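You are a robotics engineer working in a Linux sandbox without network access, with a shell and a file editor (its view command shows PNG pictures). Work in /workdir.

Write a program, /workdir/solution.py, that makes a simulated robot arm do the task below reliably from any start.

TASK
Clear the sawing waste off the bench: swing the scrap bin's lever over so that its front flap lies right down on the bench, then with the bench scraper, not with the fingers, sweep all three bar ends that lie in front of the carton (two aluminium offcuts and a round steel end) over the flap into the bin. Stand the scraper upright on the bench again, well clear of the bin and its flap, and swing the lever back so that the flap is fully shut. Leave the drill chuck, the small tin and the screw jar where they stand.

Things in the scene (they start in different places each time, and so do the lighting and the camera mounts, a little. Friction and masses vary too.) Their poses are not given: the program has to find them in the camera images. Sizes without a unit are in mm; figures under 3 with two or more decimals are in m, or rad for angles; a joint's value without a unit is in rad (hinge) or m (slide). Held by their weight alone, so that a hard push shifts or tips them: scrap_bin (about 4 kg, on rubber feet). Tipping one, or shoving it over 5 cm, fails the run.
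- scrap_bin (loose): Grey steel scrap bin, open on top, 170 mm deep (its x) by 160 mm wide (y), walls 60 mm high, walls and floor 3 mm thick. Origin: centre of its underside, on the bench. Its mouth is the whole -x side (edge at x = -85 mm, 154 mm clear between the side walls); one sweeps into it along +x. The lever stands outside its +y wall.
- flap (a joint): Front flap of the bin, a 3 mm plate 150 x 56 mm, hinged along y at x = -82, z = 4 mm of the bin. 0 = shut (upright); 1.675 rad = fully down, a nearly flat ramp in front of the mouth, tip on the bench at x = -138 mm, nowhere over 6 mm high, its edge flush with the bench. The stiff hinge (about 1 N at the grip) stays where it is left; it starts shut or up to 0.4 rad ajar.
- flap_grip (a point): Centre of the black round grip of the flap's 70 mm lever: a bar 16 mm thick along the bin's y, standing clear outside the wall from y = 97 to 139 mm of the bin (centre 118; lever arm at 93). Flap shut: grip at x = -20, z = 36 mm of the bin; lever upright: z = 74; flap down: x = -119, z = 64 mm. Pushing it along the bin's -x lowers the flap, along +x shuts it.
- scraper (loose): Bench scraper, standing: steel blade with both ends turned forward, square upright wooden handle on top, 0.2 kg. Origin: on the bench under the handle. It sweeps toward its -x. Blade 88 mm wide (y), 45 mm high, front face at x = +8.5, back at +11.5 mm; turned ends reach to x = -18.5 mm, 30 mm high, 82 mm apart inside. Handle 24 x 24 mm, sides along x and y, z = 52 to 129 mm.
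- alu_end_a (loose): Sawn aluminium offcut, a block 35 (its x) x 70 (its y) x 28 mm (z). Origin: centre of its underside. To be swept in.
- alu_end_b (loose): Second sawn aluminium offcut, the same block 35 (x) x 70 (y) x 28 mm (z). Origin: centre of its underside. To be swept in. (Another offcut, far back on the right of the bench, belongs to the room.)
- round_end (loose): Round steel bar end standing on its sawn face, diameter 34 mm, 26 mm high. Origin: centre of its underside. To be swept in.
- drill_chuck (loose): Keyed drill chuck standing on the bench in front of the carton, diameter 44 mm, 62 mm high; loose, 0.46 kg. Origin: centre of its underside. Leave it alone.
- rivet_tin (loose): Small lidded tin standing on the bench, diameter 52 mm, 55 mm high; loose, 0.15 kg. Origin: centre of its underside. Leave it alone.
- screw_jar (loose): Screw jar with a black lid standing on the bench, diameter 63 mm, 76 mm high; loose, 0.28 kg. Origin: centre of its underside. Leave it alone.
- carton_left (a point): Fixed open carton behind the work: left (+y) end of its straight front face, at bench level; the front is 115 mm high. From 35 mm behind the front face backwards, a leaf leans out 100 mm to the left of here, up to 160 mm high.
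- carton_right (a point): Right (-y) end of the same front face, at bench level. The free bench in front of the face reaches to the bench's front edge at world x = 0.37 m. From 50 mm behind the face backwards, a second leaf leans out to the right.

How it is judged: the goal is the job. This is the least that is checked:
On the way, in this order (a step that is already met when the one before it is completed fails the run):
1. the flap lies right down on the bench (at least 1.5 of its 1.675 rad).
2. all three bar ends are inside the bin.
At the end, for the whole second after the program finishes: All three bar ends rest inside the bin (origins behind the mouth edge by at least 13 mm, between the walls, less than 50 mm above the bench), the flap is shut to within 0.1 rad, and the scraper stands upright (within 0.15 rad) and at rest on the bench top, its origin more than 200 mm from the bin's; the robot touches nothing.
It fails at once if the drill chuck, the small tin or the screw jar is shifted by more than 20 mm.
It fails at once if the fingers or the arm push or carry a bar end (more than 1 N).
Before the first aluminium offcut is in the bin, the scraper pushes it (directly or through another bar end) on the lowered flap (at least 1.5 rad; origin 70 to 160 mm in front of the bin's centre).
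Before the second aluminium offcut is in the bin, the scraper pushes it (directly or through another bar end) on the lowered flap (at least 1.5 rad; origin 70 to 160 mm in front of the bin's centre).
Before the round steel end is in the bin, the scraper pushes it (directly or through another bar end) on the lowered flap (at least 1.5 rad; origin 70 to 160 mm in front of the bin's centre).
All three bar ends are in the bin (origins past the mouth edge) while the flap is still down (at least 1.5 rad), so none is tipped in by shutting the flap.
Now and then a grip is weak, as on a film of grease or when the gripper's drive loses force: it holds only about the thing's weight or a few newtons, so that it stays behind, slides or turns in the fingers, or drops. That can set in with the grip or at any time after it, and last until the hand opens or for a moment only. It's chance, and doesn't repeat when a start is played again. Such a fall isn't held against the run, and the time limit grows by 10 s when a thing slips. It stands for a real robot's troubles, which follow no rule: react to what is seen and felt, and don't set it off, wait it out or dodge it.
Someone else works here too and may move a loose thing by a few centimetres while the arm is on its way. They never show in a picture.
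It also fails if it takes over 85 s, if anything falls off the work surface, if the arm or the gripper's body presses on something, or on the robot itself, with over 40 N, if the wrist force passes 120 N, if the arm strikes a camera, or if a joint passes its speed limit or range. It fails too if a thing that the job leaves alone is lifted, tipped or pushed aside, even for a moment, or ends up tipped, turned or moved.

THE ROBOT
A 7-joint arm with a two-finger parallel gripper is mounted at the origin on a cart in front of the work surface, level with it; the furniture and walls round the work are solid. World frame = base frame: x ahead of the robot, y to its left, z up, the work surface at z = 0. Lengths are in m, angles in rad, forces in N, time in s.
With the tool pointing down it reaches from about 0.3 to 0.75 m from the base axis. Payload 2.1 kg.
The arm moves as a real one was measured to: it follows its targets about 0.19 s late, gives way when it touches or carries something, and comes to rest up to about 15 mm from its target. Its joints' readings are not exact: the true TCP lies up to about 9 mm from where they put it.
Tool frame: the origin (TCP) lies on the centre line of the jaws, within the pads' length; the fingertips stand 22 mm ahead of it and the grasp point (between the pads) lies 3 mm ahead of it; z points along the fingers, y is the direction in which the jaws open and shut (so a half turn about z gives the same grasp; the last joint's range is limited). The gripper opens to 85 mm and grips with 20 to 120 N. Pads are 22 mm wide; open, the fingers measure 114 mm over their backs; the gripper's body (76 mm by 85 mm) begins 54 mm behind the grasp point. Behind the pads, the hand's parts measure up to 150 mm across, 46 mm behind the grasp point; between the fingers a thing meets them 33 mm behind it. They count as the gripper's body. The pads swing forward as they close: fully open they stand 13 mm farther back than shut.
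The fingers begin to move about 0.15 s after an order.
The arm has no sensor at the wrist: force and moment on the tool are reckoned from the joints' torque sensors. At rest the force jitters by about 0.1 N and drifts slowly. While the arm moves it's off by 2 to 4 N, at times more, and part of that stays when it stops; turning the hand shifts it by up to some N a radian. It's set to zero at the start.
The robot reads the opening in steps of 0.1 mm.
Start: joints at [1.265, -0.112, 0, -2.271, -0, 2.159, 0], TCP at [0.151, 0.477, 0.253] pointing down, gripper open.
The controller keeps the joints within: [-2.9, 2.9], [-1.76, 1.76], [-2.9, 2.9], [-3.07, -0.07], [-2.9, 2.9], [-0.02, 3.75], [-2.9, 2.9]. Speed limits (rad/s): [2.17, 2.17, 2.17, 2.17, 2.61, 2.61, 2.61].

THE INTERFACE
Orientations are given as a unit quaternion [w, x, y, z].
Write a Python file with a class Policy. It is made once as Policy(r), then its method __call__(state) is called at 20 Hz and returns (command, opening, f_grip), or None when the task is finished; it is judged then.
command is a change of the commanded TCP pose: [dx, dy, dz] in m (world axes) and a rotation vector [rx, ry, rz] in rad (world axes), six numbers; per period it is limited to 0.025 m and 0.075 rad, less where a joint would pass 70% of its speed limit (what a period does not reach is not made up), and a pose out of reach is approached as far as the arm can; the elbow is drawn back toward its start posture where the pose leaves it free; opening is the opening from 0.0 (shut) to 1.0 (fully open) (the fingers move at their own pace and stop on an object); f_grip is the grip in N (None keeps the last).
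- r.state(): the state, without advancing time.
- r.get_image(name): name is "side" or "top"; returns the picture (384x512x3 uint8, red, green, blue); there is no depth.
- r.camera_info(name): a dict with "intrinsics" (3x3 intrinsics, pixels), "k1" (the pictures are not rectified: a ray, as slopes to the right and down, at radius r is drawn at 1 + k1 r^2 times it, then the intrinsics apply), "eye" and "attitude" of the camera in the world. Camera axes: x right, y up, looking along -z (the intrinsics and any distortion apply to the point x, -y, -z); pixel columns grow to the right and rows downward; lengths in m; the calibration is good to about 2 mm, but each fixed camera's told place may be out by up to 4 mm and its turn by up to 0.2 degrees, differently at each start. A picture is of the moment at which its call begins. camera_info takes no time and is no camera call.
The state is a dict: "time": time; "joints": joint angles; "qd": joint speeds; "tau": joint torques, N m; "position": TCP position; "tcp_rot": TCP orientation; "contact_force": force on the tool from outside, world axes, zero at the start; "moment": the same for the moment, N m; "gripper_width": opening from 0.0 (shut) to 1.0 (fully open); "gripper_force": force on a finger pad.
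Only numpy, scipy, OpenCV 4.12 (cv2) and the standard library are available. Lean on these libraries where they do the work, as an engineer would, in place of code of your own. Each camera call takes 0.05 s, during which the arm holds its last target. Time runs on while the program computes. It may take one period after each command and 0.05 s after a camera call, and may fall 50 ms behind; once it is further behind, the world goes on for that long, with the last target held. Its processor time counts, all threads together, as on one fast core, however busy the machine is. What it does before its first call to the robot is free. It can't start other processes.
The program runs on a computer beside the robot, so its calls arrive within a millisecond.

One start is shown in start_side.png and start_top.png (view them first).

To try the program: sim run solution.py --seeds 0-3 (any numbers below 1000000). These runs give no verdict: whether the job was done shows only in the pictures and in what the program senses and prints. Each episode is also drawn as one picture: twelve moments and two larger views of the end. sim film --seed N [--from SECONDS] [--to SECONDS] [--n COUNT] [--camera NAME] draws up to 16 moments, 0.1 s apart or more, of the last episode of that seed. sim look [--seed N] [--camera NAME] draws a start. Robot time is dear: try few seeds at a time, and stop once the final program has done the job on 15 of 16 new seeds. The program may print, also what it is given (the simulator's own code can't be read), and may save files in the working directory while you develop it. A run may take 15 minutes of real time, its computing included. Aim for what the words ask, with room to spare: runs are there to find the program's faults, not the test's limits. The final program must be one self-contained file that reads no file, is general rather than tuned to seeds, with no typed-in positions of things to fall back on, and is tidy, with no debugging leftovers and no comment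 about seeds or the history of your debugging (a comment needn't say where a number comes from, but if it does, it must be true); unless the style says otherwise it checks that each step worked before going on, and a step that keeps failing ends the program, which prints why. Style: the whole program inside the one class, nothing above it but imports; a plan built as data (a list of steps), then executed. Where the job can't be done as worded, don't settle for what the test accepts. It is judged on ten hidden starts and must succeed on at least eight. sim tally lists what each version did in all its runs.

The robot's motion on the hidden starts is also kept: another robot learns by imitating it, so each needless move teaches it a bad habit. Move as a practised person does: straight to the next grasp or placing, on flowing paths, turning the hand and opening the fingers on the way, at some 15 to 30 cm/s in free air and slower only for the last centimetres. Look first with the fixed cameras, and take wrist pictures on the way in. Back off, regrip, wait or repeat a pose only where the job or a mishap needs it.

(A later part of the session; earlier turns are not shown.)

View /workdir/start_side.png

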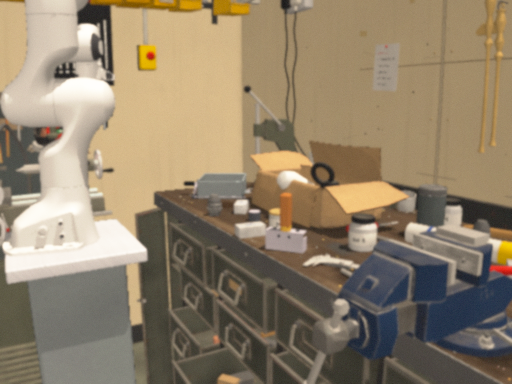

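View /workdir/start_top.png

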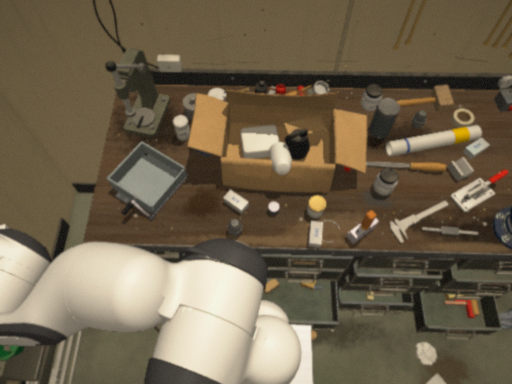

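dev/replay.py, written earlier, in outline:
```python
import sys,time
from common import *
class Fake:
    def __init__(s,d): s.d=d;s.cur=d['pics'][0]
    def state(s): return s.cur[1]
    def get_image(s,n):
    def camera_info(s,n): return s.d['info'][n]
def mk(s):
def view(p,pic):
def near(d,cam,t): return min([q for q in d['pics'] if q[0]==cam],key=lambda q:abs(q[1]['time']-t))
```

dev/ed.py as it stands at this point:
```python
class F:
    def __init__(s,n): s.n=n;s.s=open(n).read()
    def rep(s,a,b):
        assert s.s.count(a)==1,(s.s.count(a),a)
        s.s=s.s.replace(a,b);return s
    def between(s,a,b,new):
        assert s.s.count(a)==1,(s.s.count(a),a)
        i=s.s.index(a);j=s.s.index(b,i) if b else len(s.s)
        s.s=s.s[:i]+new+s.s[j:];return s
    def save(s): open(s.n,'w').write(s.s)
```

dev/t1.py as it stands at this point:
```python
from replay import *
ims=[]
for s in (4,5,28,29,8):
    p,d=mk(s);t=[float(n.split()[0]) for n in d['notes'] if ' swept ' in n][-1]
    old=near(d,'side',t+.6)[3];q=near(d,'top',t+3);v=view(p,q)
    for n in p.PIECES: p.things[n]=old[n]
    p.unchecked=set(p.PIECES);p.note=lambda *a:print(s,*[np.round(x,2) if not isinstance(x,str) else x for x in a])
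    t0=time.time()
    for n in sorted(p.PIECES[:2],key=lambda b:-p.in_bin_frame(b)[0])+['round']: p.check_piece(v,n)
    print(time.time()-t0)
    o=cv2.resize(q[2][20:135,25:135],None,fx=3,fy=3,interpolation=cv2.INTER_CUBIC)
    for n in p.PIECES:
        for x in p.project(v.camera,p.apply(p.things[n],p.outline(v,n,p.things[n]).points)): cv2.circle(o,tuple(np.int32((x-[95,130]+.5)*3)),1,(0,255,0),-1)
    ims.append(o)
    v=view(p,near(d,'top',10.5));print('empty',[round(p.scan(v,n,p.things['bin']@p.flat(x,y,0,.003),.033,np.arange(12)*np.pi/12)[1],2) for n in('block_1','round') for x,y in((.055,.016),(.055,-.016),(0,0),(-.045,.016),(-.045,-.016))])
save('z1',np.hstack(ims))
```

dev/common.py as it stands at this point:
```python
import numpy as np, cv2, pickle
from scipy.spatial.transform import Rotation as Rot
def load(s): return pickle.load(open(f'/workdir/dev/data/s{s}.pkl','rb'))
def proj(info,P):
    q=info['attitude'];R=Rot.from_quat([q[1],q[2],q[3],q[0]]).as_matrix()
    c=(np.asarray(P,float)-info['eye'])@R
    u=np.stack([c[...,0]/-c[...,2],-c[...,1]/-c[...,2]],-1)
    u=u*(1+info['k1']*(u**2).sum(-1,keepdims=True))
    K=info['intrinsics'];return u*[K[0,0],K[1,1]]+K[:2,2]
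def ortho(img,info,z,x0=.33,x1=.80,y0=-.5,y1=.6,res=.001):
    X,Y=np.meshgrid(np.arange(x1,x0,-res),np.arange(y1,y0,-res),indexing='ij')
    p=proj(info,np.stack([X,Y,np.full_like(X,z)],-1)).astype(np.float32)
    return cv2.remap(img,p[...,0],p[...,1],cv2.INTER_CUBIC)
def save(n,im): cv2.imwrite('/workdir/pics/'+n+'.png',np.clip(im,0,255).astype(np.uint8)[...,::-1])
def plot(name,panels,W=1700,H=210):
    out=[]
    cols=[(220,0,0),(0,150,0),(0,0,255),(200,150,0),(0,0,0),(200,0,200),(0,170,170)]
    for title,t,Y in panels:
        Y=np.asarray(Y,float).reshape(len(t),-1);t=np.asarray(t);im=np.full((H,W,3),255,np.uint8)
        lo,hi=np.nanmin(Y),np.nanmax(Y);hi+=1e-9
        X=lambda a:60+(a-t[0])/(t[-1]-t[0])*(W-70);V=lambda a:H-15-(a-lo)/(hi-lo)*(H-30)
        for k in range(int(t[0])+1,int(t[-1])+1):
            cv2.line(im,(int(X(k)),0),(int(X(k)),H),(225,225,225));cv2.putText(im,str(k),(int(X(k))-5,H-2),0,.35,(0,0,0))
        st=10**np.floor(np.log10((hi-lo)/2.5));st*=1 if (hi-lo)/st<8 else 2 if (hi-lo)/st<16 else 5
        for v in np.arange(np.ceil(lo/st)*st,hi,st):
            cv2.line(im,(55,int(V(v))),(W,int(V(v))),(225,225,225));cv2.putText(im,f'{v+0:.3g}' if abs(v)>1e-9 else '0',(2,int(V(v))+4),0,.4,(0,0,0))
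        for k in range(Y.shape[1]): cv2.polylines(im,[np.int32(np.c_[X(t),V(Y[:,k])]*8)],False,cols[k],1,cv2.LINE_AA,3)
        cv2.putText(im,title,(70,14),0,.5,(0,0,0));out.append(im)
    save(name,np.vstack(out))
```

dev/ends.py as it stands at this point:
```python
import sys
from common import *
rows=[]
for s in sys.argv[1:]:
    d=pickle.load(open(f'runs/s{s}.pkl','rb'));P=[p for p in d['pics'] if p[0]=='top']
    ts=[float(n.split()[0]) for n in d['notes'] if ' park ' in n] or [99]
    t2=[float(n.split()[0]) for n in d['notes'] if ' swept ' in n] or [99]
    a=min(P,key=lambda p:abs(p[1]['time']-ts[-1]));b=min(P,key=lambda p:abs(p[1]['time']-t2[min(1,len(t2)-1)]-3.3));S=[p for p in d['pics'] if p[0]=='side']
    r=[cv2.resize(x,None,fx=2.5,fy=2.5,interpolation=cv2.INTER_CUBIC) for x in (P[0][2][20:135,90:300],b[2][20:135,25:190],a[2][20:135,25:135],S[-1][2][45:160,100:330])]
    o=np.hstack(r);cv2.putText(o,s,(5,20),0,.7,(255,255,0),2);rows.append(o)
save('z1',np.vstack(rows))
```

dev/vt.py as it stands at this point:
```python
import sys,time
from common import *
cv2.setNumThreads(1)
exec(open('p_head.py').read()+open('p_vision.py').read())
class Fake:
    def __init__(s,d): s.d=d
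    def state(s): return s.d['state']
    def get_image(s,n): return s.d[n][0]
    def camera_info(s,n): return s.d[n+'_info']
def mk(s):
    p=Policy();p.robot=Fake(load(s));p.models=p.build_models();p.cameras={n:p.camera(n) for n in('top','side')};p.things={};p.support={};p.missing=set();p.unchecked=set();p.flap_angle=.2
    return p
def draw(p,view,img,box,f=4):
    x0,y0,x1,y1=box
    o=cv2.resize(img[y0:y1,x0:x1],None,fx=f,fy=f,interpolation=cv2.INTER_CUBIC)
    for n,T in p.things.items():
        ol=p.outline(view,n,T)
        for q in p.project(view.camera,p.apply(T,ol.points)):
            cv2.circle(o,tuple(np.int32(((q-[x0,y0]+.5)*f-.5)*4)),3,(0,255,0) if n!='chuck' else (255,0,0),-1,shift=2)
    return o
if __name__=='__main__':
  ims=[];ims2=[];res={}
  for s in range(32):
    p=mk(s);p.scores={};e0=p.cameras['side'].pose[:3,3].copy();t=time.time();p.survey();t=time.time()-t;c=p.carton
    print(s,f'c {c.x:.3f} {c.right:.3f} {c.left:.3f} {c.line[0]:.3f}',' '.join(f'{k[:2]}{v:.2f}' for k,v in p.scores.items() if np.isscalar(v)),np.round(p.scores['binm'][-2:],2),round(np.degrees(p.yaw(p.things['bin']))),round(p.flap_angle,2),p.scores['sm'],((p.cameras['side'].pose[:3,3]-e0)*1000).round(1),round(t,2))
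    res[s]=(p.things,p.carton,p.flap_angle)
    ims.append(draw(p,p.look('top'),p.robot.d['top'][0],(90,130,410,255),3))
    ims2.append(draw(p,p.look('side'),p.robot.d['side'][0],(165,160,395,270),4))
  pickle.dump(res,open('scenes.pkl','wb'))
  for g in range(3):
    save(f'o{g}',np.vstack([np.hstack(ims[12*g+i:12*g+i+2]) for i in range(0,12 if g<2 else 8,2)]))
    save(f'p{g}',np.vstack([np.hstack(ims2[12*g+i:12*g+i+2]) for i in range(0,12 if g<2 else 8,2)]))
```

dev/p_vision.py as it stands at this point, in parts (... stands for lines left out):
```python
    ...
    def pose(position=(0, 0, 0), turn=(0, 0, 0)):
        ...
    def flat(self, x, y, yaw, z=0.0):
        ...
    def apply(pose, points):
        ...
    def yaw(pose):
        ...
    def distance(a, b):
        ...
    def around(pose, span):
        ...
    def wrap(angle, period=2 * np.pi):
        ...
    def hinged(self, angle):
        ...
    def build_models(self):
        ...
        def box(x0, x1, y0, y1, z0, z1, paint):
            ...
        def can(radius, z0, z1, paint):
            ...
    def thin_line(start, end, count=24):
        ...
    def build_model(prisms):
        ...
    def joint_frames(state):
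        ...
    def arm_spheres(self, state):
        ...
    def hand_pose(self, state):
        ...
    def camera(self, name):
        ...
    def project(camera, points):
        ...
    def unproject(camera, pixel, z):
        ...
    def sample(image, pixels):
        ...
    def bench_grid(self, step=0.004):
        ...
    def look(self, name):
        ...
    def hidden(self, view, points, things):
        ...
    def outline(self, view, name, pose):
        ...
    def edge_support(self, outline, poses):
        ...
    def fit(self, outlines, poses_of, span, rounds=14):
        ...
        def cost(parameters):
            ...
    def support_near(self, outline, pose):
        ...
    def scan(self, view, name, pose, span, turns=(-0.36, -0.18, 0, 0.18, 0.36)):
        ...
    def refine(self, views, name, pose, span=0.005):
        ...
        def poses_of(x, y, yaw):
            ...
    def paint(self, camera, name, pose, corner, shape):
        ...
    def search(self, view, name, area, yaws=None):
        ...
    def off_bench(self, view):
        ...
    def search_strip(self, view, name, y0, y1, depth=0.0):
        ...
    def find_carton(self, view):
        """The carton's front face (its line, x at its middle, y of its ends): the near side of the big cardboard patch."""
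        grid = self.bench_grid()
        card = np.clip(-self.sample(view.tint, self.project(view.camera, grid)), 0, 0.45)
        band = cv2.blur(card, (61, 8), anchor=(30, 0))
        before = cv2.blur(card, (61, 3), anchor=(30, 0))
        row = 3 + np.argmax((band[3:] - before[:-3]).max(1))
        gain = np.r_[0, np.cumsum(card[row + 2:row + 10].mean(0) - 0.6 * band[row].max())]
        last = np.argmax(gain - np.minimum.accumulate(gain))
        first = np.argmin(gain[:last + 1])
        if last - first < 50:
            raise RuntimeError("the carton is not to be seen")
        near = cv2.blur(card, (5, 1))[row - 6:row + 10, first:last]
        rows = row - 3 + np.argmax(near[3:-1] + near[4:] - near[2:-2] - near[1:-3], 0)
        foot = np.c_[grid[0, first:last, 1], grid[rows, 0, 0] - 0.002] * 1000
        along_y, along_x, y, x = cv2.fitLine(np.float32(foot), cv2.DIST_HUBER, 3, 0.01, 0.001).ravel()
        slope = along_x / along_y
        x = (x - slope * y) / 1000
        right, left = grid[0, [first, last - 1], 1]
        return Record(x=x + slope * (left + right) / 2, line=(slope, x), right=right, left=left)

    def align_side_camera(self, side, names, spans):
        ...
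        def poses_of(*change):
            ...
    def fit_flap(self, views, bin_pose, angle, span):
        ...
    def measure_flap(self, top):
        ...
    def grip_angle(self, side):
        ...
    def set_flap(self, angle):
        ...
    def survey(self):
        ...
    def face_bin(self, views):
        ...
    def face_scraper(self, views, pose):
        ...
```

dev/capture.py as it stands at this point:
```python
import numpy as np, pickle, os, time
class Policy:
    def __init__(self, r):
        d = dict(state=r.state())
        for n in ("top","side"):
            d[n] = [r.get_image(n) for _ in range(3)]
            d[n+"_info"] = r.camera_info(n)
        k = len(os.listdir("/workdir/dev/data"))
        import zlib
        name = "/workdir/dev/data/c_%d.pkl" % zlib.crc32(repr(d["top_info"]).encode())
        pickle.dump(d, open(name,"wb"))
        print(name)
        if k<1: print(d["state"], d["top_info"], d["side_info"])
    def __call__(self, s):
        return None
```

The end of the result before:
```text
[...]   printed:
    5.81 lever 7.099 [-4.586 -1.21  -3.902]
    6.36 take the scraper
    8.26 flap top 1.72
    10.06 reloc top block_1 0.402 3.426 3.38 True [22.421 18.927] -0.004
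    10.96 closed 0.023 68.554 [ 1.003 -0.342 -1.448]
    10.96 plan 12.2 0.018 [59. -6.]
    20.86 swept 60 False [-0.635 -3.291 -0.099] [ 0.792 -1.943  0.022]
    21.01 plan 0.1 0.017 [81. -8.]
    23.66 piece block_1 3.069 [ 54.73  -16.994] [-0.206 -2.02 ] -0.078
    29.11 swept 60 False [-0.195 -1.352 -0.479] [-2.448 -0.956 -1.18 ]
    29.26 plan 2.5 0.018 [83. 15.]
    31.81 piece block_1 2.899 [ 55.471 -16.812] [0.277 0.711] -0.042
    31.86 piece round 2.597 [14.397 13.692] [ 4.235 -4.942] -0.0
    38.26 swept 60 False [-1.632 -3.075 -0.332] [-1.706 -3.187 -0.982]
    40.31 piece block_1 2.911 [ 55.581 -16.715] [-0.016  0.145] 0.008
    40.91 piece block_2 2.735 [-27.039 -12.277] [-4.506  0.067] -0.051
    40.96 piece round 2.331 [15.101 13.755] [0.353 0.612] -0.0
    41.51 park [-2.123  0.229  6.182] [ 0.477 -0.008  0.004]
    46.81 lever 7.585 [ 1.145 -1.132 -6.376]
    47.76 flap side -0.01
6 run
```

```bash
cd /workdir/dev; cat > ov.py <<'E'
from replay import *
p,d=mk(sys.argv[1]);ims=[]
for a in sys.argv[2:]:
    cam='top' if a[0]=='t' else 'side';q=near(d,cam,float(a[1:]));v=view(p,q)
    if not p.things: p.things=dict(d['pics'][2][3])
    if q[4]: p.errors,p.depth=q[5],q[6];p.things['scraper']=p.held_pose(q[1])
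    x0,x1,y0,y1=(15,365,10,150) if cam=='top' else (85,335,40,140);f=900/(x1-x0)
    o=cv2.resize(q[2][y0:y1,x0:x1],(900,360),interpolation=cv2.INTER_CUBIC)
    for n,T in p.things.items():
        for x in p.project(v.camera,p.apply(T,p.outline(v,n,T).points))[::2]: cv2.circle(o,tuple(np.int32((x-[70+x0,110+y0]+.5)*f*4)),3,(0,255,0),-1,shift=2)
    cv2.putText(o,'%.1f'%q[1]['time'],(5,20),0,.7,(255,255,0),2);ims.append(o)
if len(ims)%2: ims.append(ims[0]*0)
save('z1',np.vstack([np.hstack(ims[i:i+2]) for i in range(0,len(ims),2)]))
E
python3 ov.py 101 s19.5 s19.9 s20.2 s20.5 s23.4 s24.9; cp ../pics/z1.png ../pics/z2.png; python3 ov.py 100 t0 s0 t21.7 t31.4 t53.6 t55.3
```

View /workdir/pics/z1.png

View /workdir/pics/z2.png

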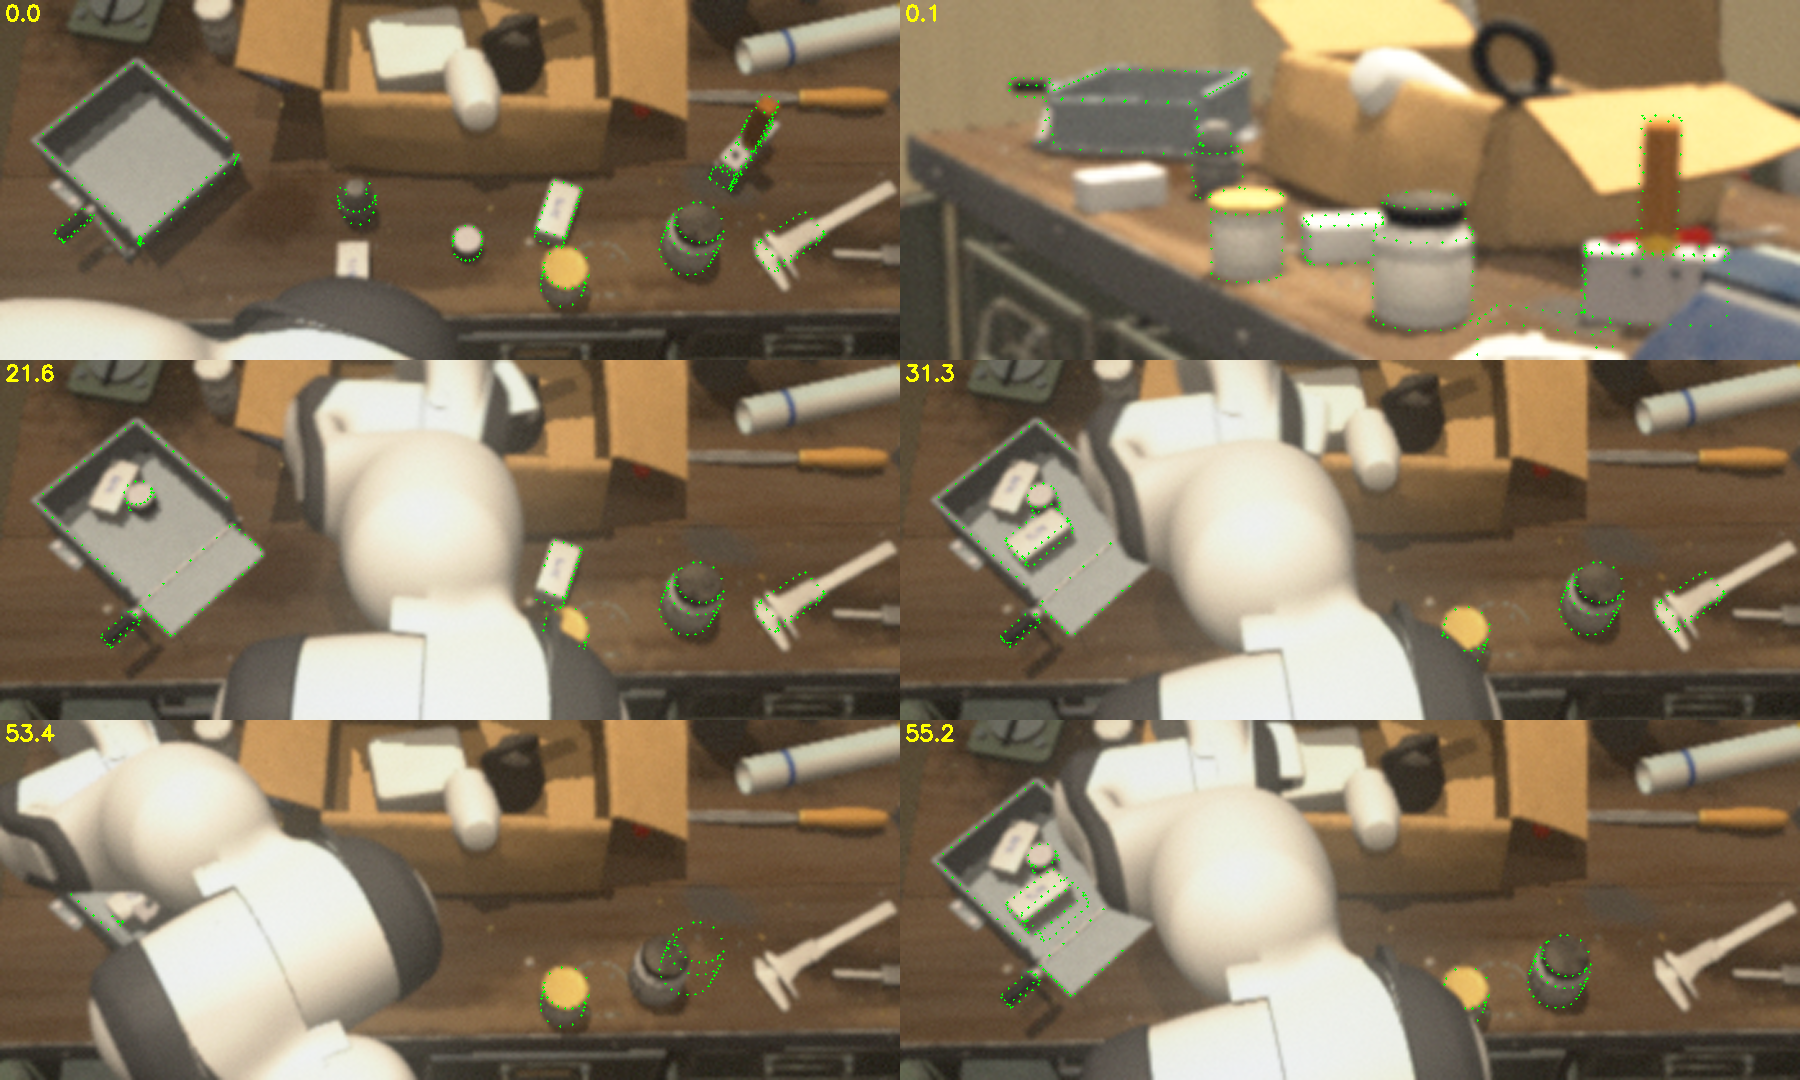

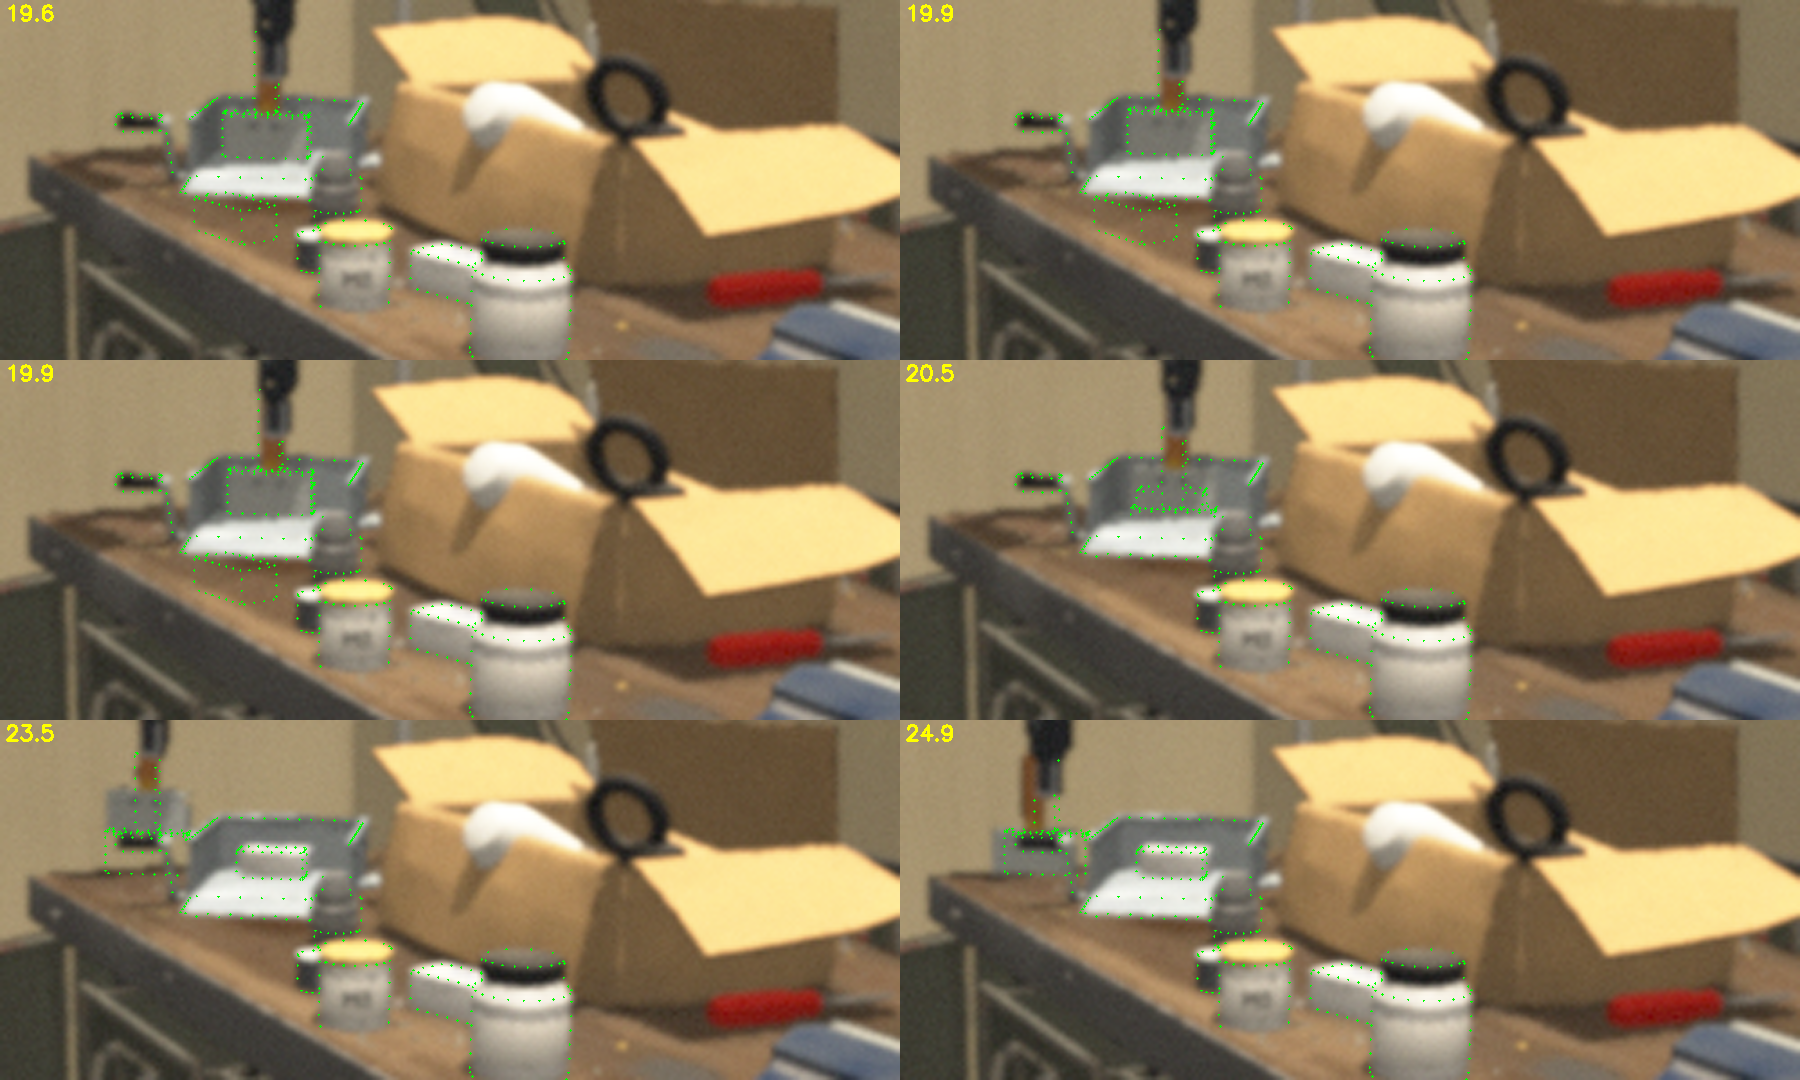

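```bash
cd /workdir; sed -i 's/for _ in range(3)/for _ in range(1)/' dev/capture.py; sim run dev/capture.py --seeds 100,200-262 > dev/cap.log; python3 - <<'E'
import re,os
t=open('dev/cap.log').read()
for s,c in re.findall(r'seed (\d+):.*?c_(\d+)\.pkl',t,re.S): os.rename(f'dev/data/c_{c}.pkl',f'dev/data/s{s}.pkl')
E
cd dev; python3 -c "
import pickle
for s,b in ((105,'block_1'),(8,'block_1'),(4,'block_1'),(28,'block_1'),(101,'block_1')):
  d=pickle.load(open(f'runs/s{s}.pkl','rb'));print(s)
  print([(n.split()[0],n.split()[2][0],n.split()[4],n.split()[5]) for n in d['notes'] if ' rev ' in n and b in n and 5<float(n.split()[0])<14])"
python3 - <<'E'
from ed import F
f=F('p_vision.py')
f.rep('''        gain = np.r_[0, np.cumsum(card[row + 2:row + 10].mean(0) - 0.6 * band[row].max())]
''','''        rise = card[row + 5:row + 13].mean(0) - np.percentile(card[row - 12:row - 1], 30, axis=0)
        gain = np.r_[0, np.cumsum(rise - 0.5 * np.percentile(rise, 85))]
''').save()
E
cat > vt2.py <<'E'
from vt import *
import glob,multiprocessing as mp
def one(s):
    p=mk(s);p.scores={}
    try: p.survey()
    except RuntimeError as e: return s,str(e),None
    T=p.things;c=p.carton;A,B=sorted(p.PIECES[:2],key=lambda n:-T[n][1,3]);v=p.look('top')
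    row=[c.x,c.right,c.left,c.line[0],*T[A][:2,3],*T[B][:2,3],*T['round'][:2,3],*T['chuck'][:2,3],*T['tin'][:2,3],*T['jar'][:2,3],*T['scraper'][:2,3],p.yaw(T['scraper']),*T['bin'][:2,3],p.yaw(T['bin']),p.flap_angle,p.scores[A],p.scores[B],p.scores['chuck'],p.scores['jar'],p.scores['scraper'],p.scores['tin'],p.scores['binm'][-1]-p.scores['binm'][0],p.outline(v,A,T[A]).share,p.outline(v,'chuck',T['chuck']).share]
    return s,row,(T,c,p.flap_angle)
names='cx cr cl slope Ax Ay Bx By Rx Ry Cx Cy Tx Ty Jx Jy Sx Sy Syaw bx by byaw flap sA sB sC sJ sS sT binm shA shC'.split()
if __name__=='__main__':
    S=sorted(int(f[6:-4]) for f in glob.glob('data/s*.pkl'))
    R=mp.Pool(4).map(one,S)
    for s,r,x in R:
        if x is None: print('FAIL',s,r)
    R=[r for r in R if r[2]];M=np.array([r[1] for r in R]);ids=np.array([r[0] for r in R])
    for k,n in enumerate(names):
        o=np.argsort(M[:,k]);print(n,' '.join(f'{M[i,k]:.3f}({ids[i]})' for i in o[:3]),'...',f'{np.median(M[:,k]):.3f} ...',' '.join(f'{M[i,k]:.3f}({ids[i]})' for i in o[-3:]))
    pickle.dump({r[0]:r[2] for r in R},open('scenes.pkl','wb'))
E
OMP_NUM_THREADS=1 python3 vt2.py
```

```text
105
[('6.76', 's', '0.88', '3.06'), ('7.36', 's', '0.88', '3.039'), ('7.96', 's', '0.88', '1.276'), ('8.56', 's', '0.88', '1.24'), ('9.16', 's', '0.88', '1.246'), ('9.76', 's', '0.88', '1.242'), ('10.06', 't', '1.0', '0.402'), ('10.36', 's', '0.95', '2.708'), ('11.11', 't', '1.0', '3.402'), ('11.41', 's', '0.95', '2.684'), ('11.71', 't', '1.0', '3.387'), ('12.01', 's', '0.95', '2.709'), ('12.31', 't', '1.0', '3.393'), ('12.61', 's', '0.95', '2.664'), ('12.91', 't', '1.0', '3.292'), ('13.21', 's', '0.95', '2.746'), ('13.51', 't', '0.79', '3.378'), ('13.81', 's', '0.95', '2.67')]
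8
[('6.38', 's', '0.93', '2.891'), ('6.98', 's', '0.93', '2.744'), ('7.58', 's', '0.93', '2.895'), ('8.18', 's', '0.93', '2.861'), ('8.48', 't', '1.0', '0.997'), ('8.78', 's', '1.0', '2.858'), ('9.38', 's', '1.0', '2.936'), ('10.48', 's', '1.0', '2.939'), ('10.78', 't', '0.62', '3.724'), ('11.08', 's', '1.0', '2.886'), ('11.38', 't', '0.94', '3.527'), ('11.68', 's', '0.83', '2.573'), ('12.28', 's', '1.0', '2.126')]
4
[('6.42', 's', '0.95', '2.667'), ('6.72', 't', '0.78', '3.199'), ('7.02', 's', '0.95', '2.749'), ('7.62', 's', '0.95', '2.239'), ('8.22', 's', '0.95', '2.648'), ('8.82', 's', '0.95', '2.674'), ('9.42', 's', '0.95', '2.635'), ('9.77', 't', '1.0', '3.35'), ('10.02', 's', '0.95', '2.724'), ('10.67', 's', '0.95', '2.665'), ('10.97', 't', '1.0', '3.347'), ('11.27', 's', '0.95', '2.686'), ('11.57', 't', '1.0', '3.286'), ('11.87', 's', '0.95', '2.712'), ('12.47', 's', '0.95', '2.714'), ('12.77', 't', '0.6', '3.401'), ('13.07', 's', '0.95', '2.561'), ('13.67', 's', '0.95', '2.009')]
28
[('6.78', 's', '0.9', '2.258'), ('7.38', 's', '0.9', '2.243'), ('7.97', 's', '0.9', '2.237'), ('8.57', 's', '0.9', '2.255'), ('8.88', 't', '0.85', '2.997'), ('9.18', 's', '0.9', '2.259'), ('9.47', 't', '0.9', '3.429'), ('9.78', 's', '0.9', '2.237'), ('10.38', 's', '0.9', '2.259'), ('11.03', 's', '0.9', '2.256'), ('11.62', 's', '0.9', '2.277'), ('12.22', 's', '0.9', '2.26'), ('12.82', 's', '0.9', '2.229'), ('13.43', 's', '0.78', '1.461')]
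101
[('6.83', 's', '1.0', '2.468'), ('7.42', 's', '1.0', '2.367'), ('8.03', 's', '1.0', '2.399'), ('8.62', 's', '1.0', '1.921'), ('9.22', 's', '1.0', '1.904'), ('9.53', 't', '0.57', '3.079'), ('9.82', 's', '1.0', '2.41'), ('10.12', 't', '1.0', '3.34'), ('10.43', 's', '1.0', '2.407'), ('11.12', 's', '1.0', '2.431'), ('11.43', 't', '1.0', '3.368'), ('11.72', 's', '1.0', '2.425'), ('12.03', 't', '1.0', '3.331'), ('12.32', 's', '1.0', '2.438'), ('12.93', 's', '1.0', '2.356'), ('13.53', 's', '1.0', '2.134')]
FAIL 219 the bin is not to be seen
cx 0.548(238) 0.550(4) 0.550(259) ... 0.557 ... 0.562(235) 0.564(21) 0.565(254)
cr -0.500(261) -0.496(254) -0.492(21) ... -0.236 ... -0.144(205) -0.144(18) -0.144(7)
cl 0.088(209) 0.092(100) 0.092(231) ... 0.100 ... 0.112(217) 0.112(223) 0.112(233)
slope -0.010(254) -0.005(261) -0.001(21) ... 0.029 ... 0.076(13) 0.077(206) 0.086(245)
Ax 0.410(17) 0.410(227) 0.411(1) ... 0.426 ... 0.513(13) 0.514(0) 0.516(21)
Ay 0.049(259) 0.049(255) 0.050(11) ... 0.061 ... 0.074(24) 0.074(19) 0.081(100)
Bx 0.394(11) 0.395(227) 0.397(207) ... 0.409 ... 0.496(27) 0.497(235) 0.499(202)
By -0.189(210) -0.186(200) -0.186(218) ... -0.171 ... -0.159(233) -0.159(213) -0.156(217)
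Rx 0.427(257) 0.428(229) 0.429(30) ... 0.466 ... 0.503(245) 0.503(13) 0.507(9)
Ry -0.075(240) -0.074(231) -0.074(20) ... -0.058 ... -0.040(9) -0.038(15) -0.037(1)
Cx 0.411(259) 0.413(241) 0.414(25) ... 0.501 ... 0.514(7) 0.514(22) 0.516(9)
Cy 0.048(20) 0.049(204) 0.049(227) ... 0.061 ... 0.071(19) 0.071(14) 0.075(217)
Tx 0.394(224) 0.395(26) 0.396(25) ... 0.483 ... 0.495(6) 0.498(21) 0.500(254)
Ty -0.190(210) -0.187(239) -0.187(20) ... -0.171 ... -0.157(216) -0.156(19) -0.156(203)
Jx 0.416(259) 0.418(224) 0.422(214) ... 0.456 ... 0.578(226) 0.578(28) 0.578(208)
Jy -0.408(207) -0.406(253) -0.406(210) ... -0.335 ... -0.299(230) -0.296(19) -0.295(203)
Sx 0.419(229) 0.419(257) 0.421(232) ... 0.551 ... 0.581(31) 0.581(239) 0.583(202)
Sy -0.425(236) -0.411(5) -0.410(100) ... -0.383 ... -0.301(0) -0.301(223) -0.300(14)
Syaw -2.616(205) -2.600(201) -2.584(27) ... -1.687 ... -0.546(1) -0.546(28) -0.539(255)
bx 0.542(29) 0.544(11) 0.547(25) ... 0.567 ... 0.582(201) 0.583(9) 0.585(31)
by 0.309(25) 0.310(240) 0.312(215) ... 0.328 ... 0.348(1) 0.348(28) 0.348(19)
byaw 0.790(0) 0.794(209) 0.798(249) ... 0.926 ... 1.107(1) 1.110(257) 1.128(230)
flap 0.000(3) 0.010(13) 0.010(28) ... 0.220 ... 0.400(27) 0.400(208) 0.450(18)
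sA 0.598(237) 0.622(262) 0.666(224) ... 0.988 ... 1.052(7) 1.053(259) 1.060(0)
sB 0.886(203) 0.897(205) 0.904(246) ... 0.966 ... 1.018(10) 1.019(224) 1.021(8)
sC 0.715(11) 0.717(30) 0.731(234) ... 0.914 ... 0.979(16) 0.985(237) 0.986(218)
sJ 0.517(257) 0.540(25) 0.570(217) ... 0.802 ... 1.004(244) 1.004(216) 1.047(256)
sS 0.451(236) 0.654(215) 0.716(5) ... 0.902 ... 1.074(229) 1.080(231) 1.087(223)
sT 0.657(5) 0.663(24) 0.666(243) ... 0.958 ... 1.159(206) 1.162(222) 1.164(21)
binm 1.174(205) 1.414(234) 1.584(236) ... 2.248 ... 2.713(255) 2.803(239) 2.850(2)
shA 0.272(237) 0.370(224) 0.370(262) ... 1.000 ... 1.000(259) 1.000(258) 1.000(261)
shC 0.556(11) 0.556(30) 0.574(28) ... 1.000 ... 1.000(260) 1.000(261) 1.000(262)
```

```bash
cd /workdir/dev; cat > t1.py <<'E'
from vt import *
ims=[]
for s in (219,236,261,254,205,7,237,100,11):
    p=mk(s);p.scores={}
    try:p.survey()
    except Exception as e: print(s,e,p.scores,p.carton)
    v=p.look('top');g=p.project(v.camera,p.bench_grid())
    t=np.repeat((128+200*p.sample(v.tint,g))[::-1,::-1,None],3,2);sh=np.repeat((255*p.sample(v.shine,g))[::-1,::-1,None],3,2)
    a=cv2.resize(draw(p,v,p.robot.d['top'][0],(80,135,430,255),3),(600,206),interpolation=cv2.INTER_AREA)
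    ims.append(np.hstack([a,cv2.resize(t,(500,206)),cv2.resize(sh,(500,206))]))
save('z1',np.vstack(ims))
E
python3 t1.py
```

View /workdir/pics/z1.png

```text
219 the bin is not to be seen {'block_1': 1.0047779480616252, 'jar': 0.8318944160754864, 'tin': 0.8273466009842723, 'scraper': 0.7874186833699544, 'block_2': 0.726968248685201, 'round': 0.6454510986804962, 'chuck': 0.448152848652431, 'bin': 0.3434761932918004} namespace(x=np.float64(0.5540718587189912), line=(np.float32(-0.014995716), np.float32(0.54951316)), right=np.float64(-0.5), left=np.float64(-0.10799999999999965))
```

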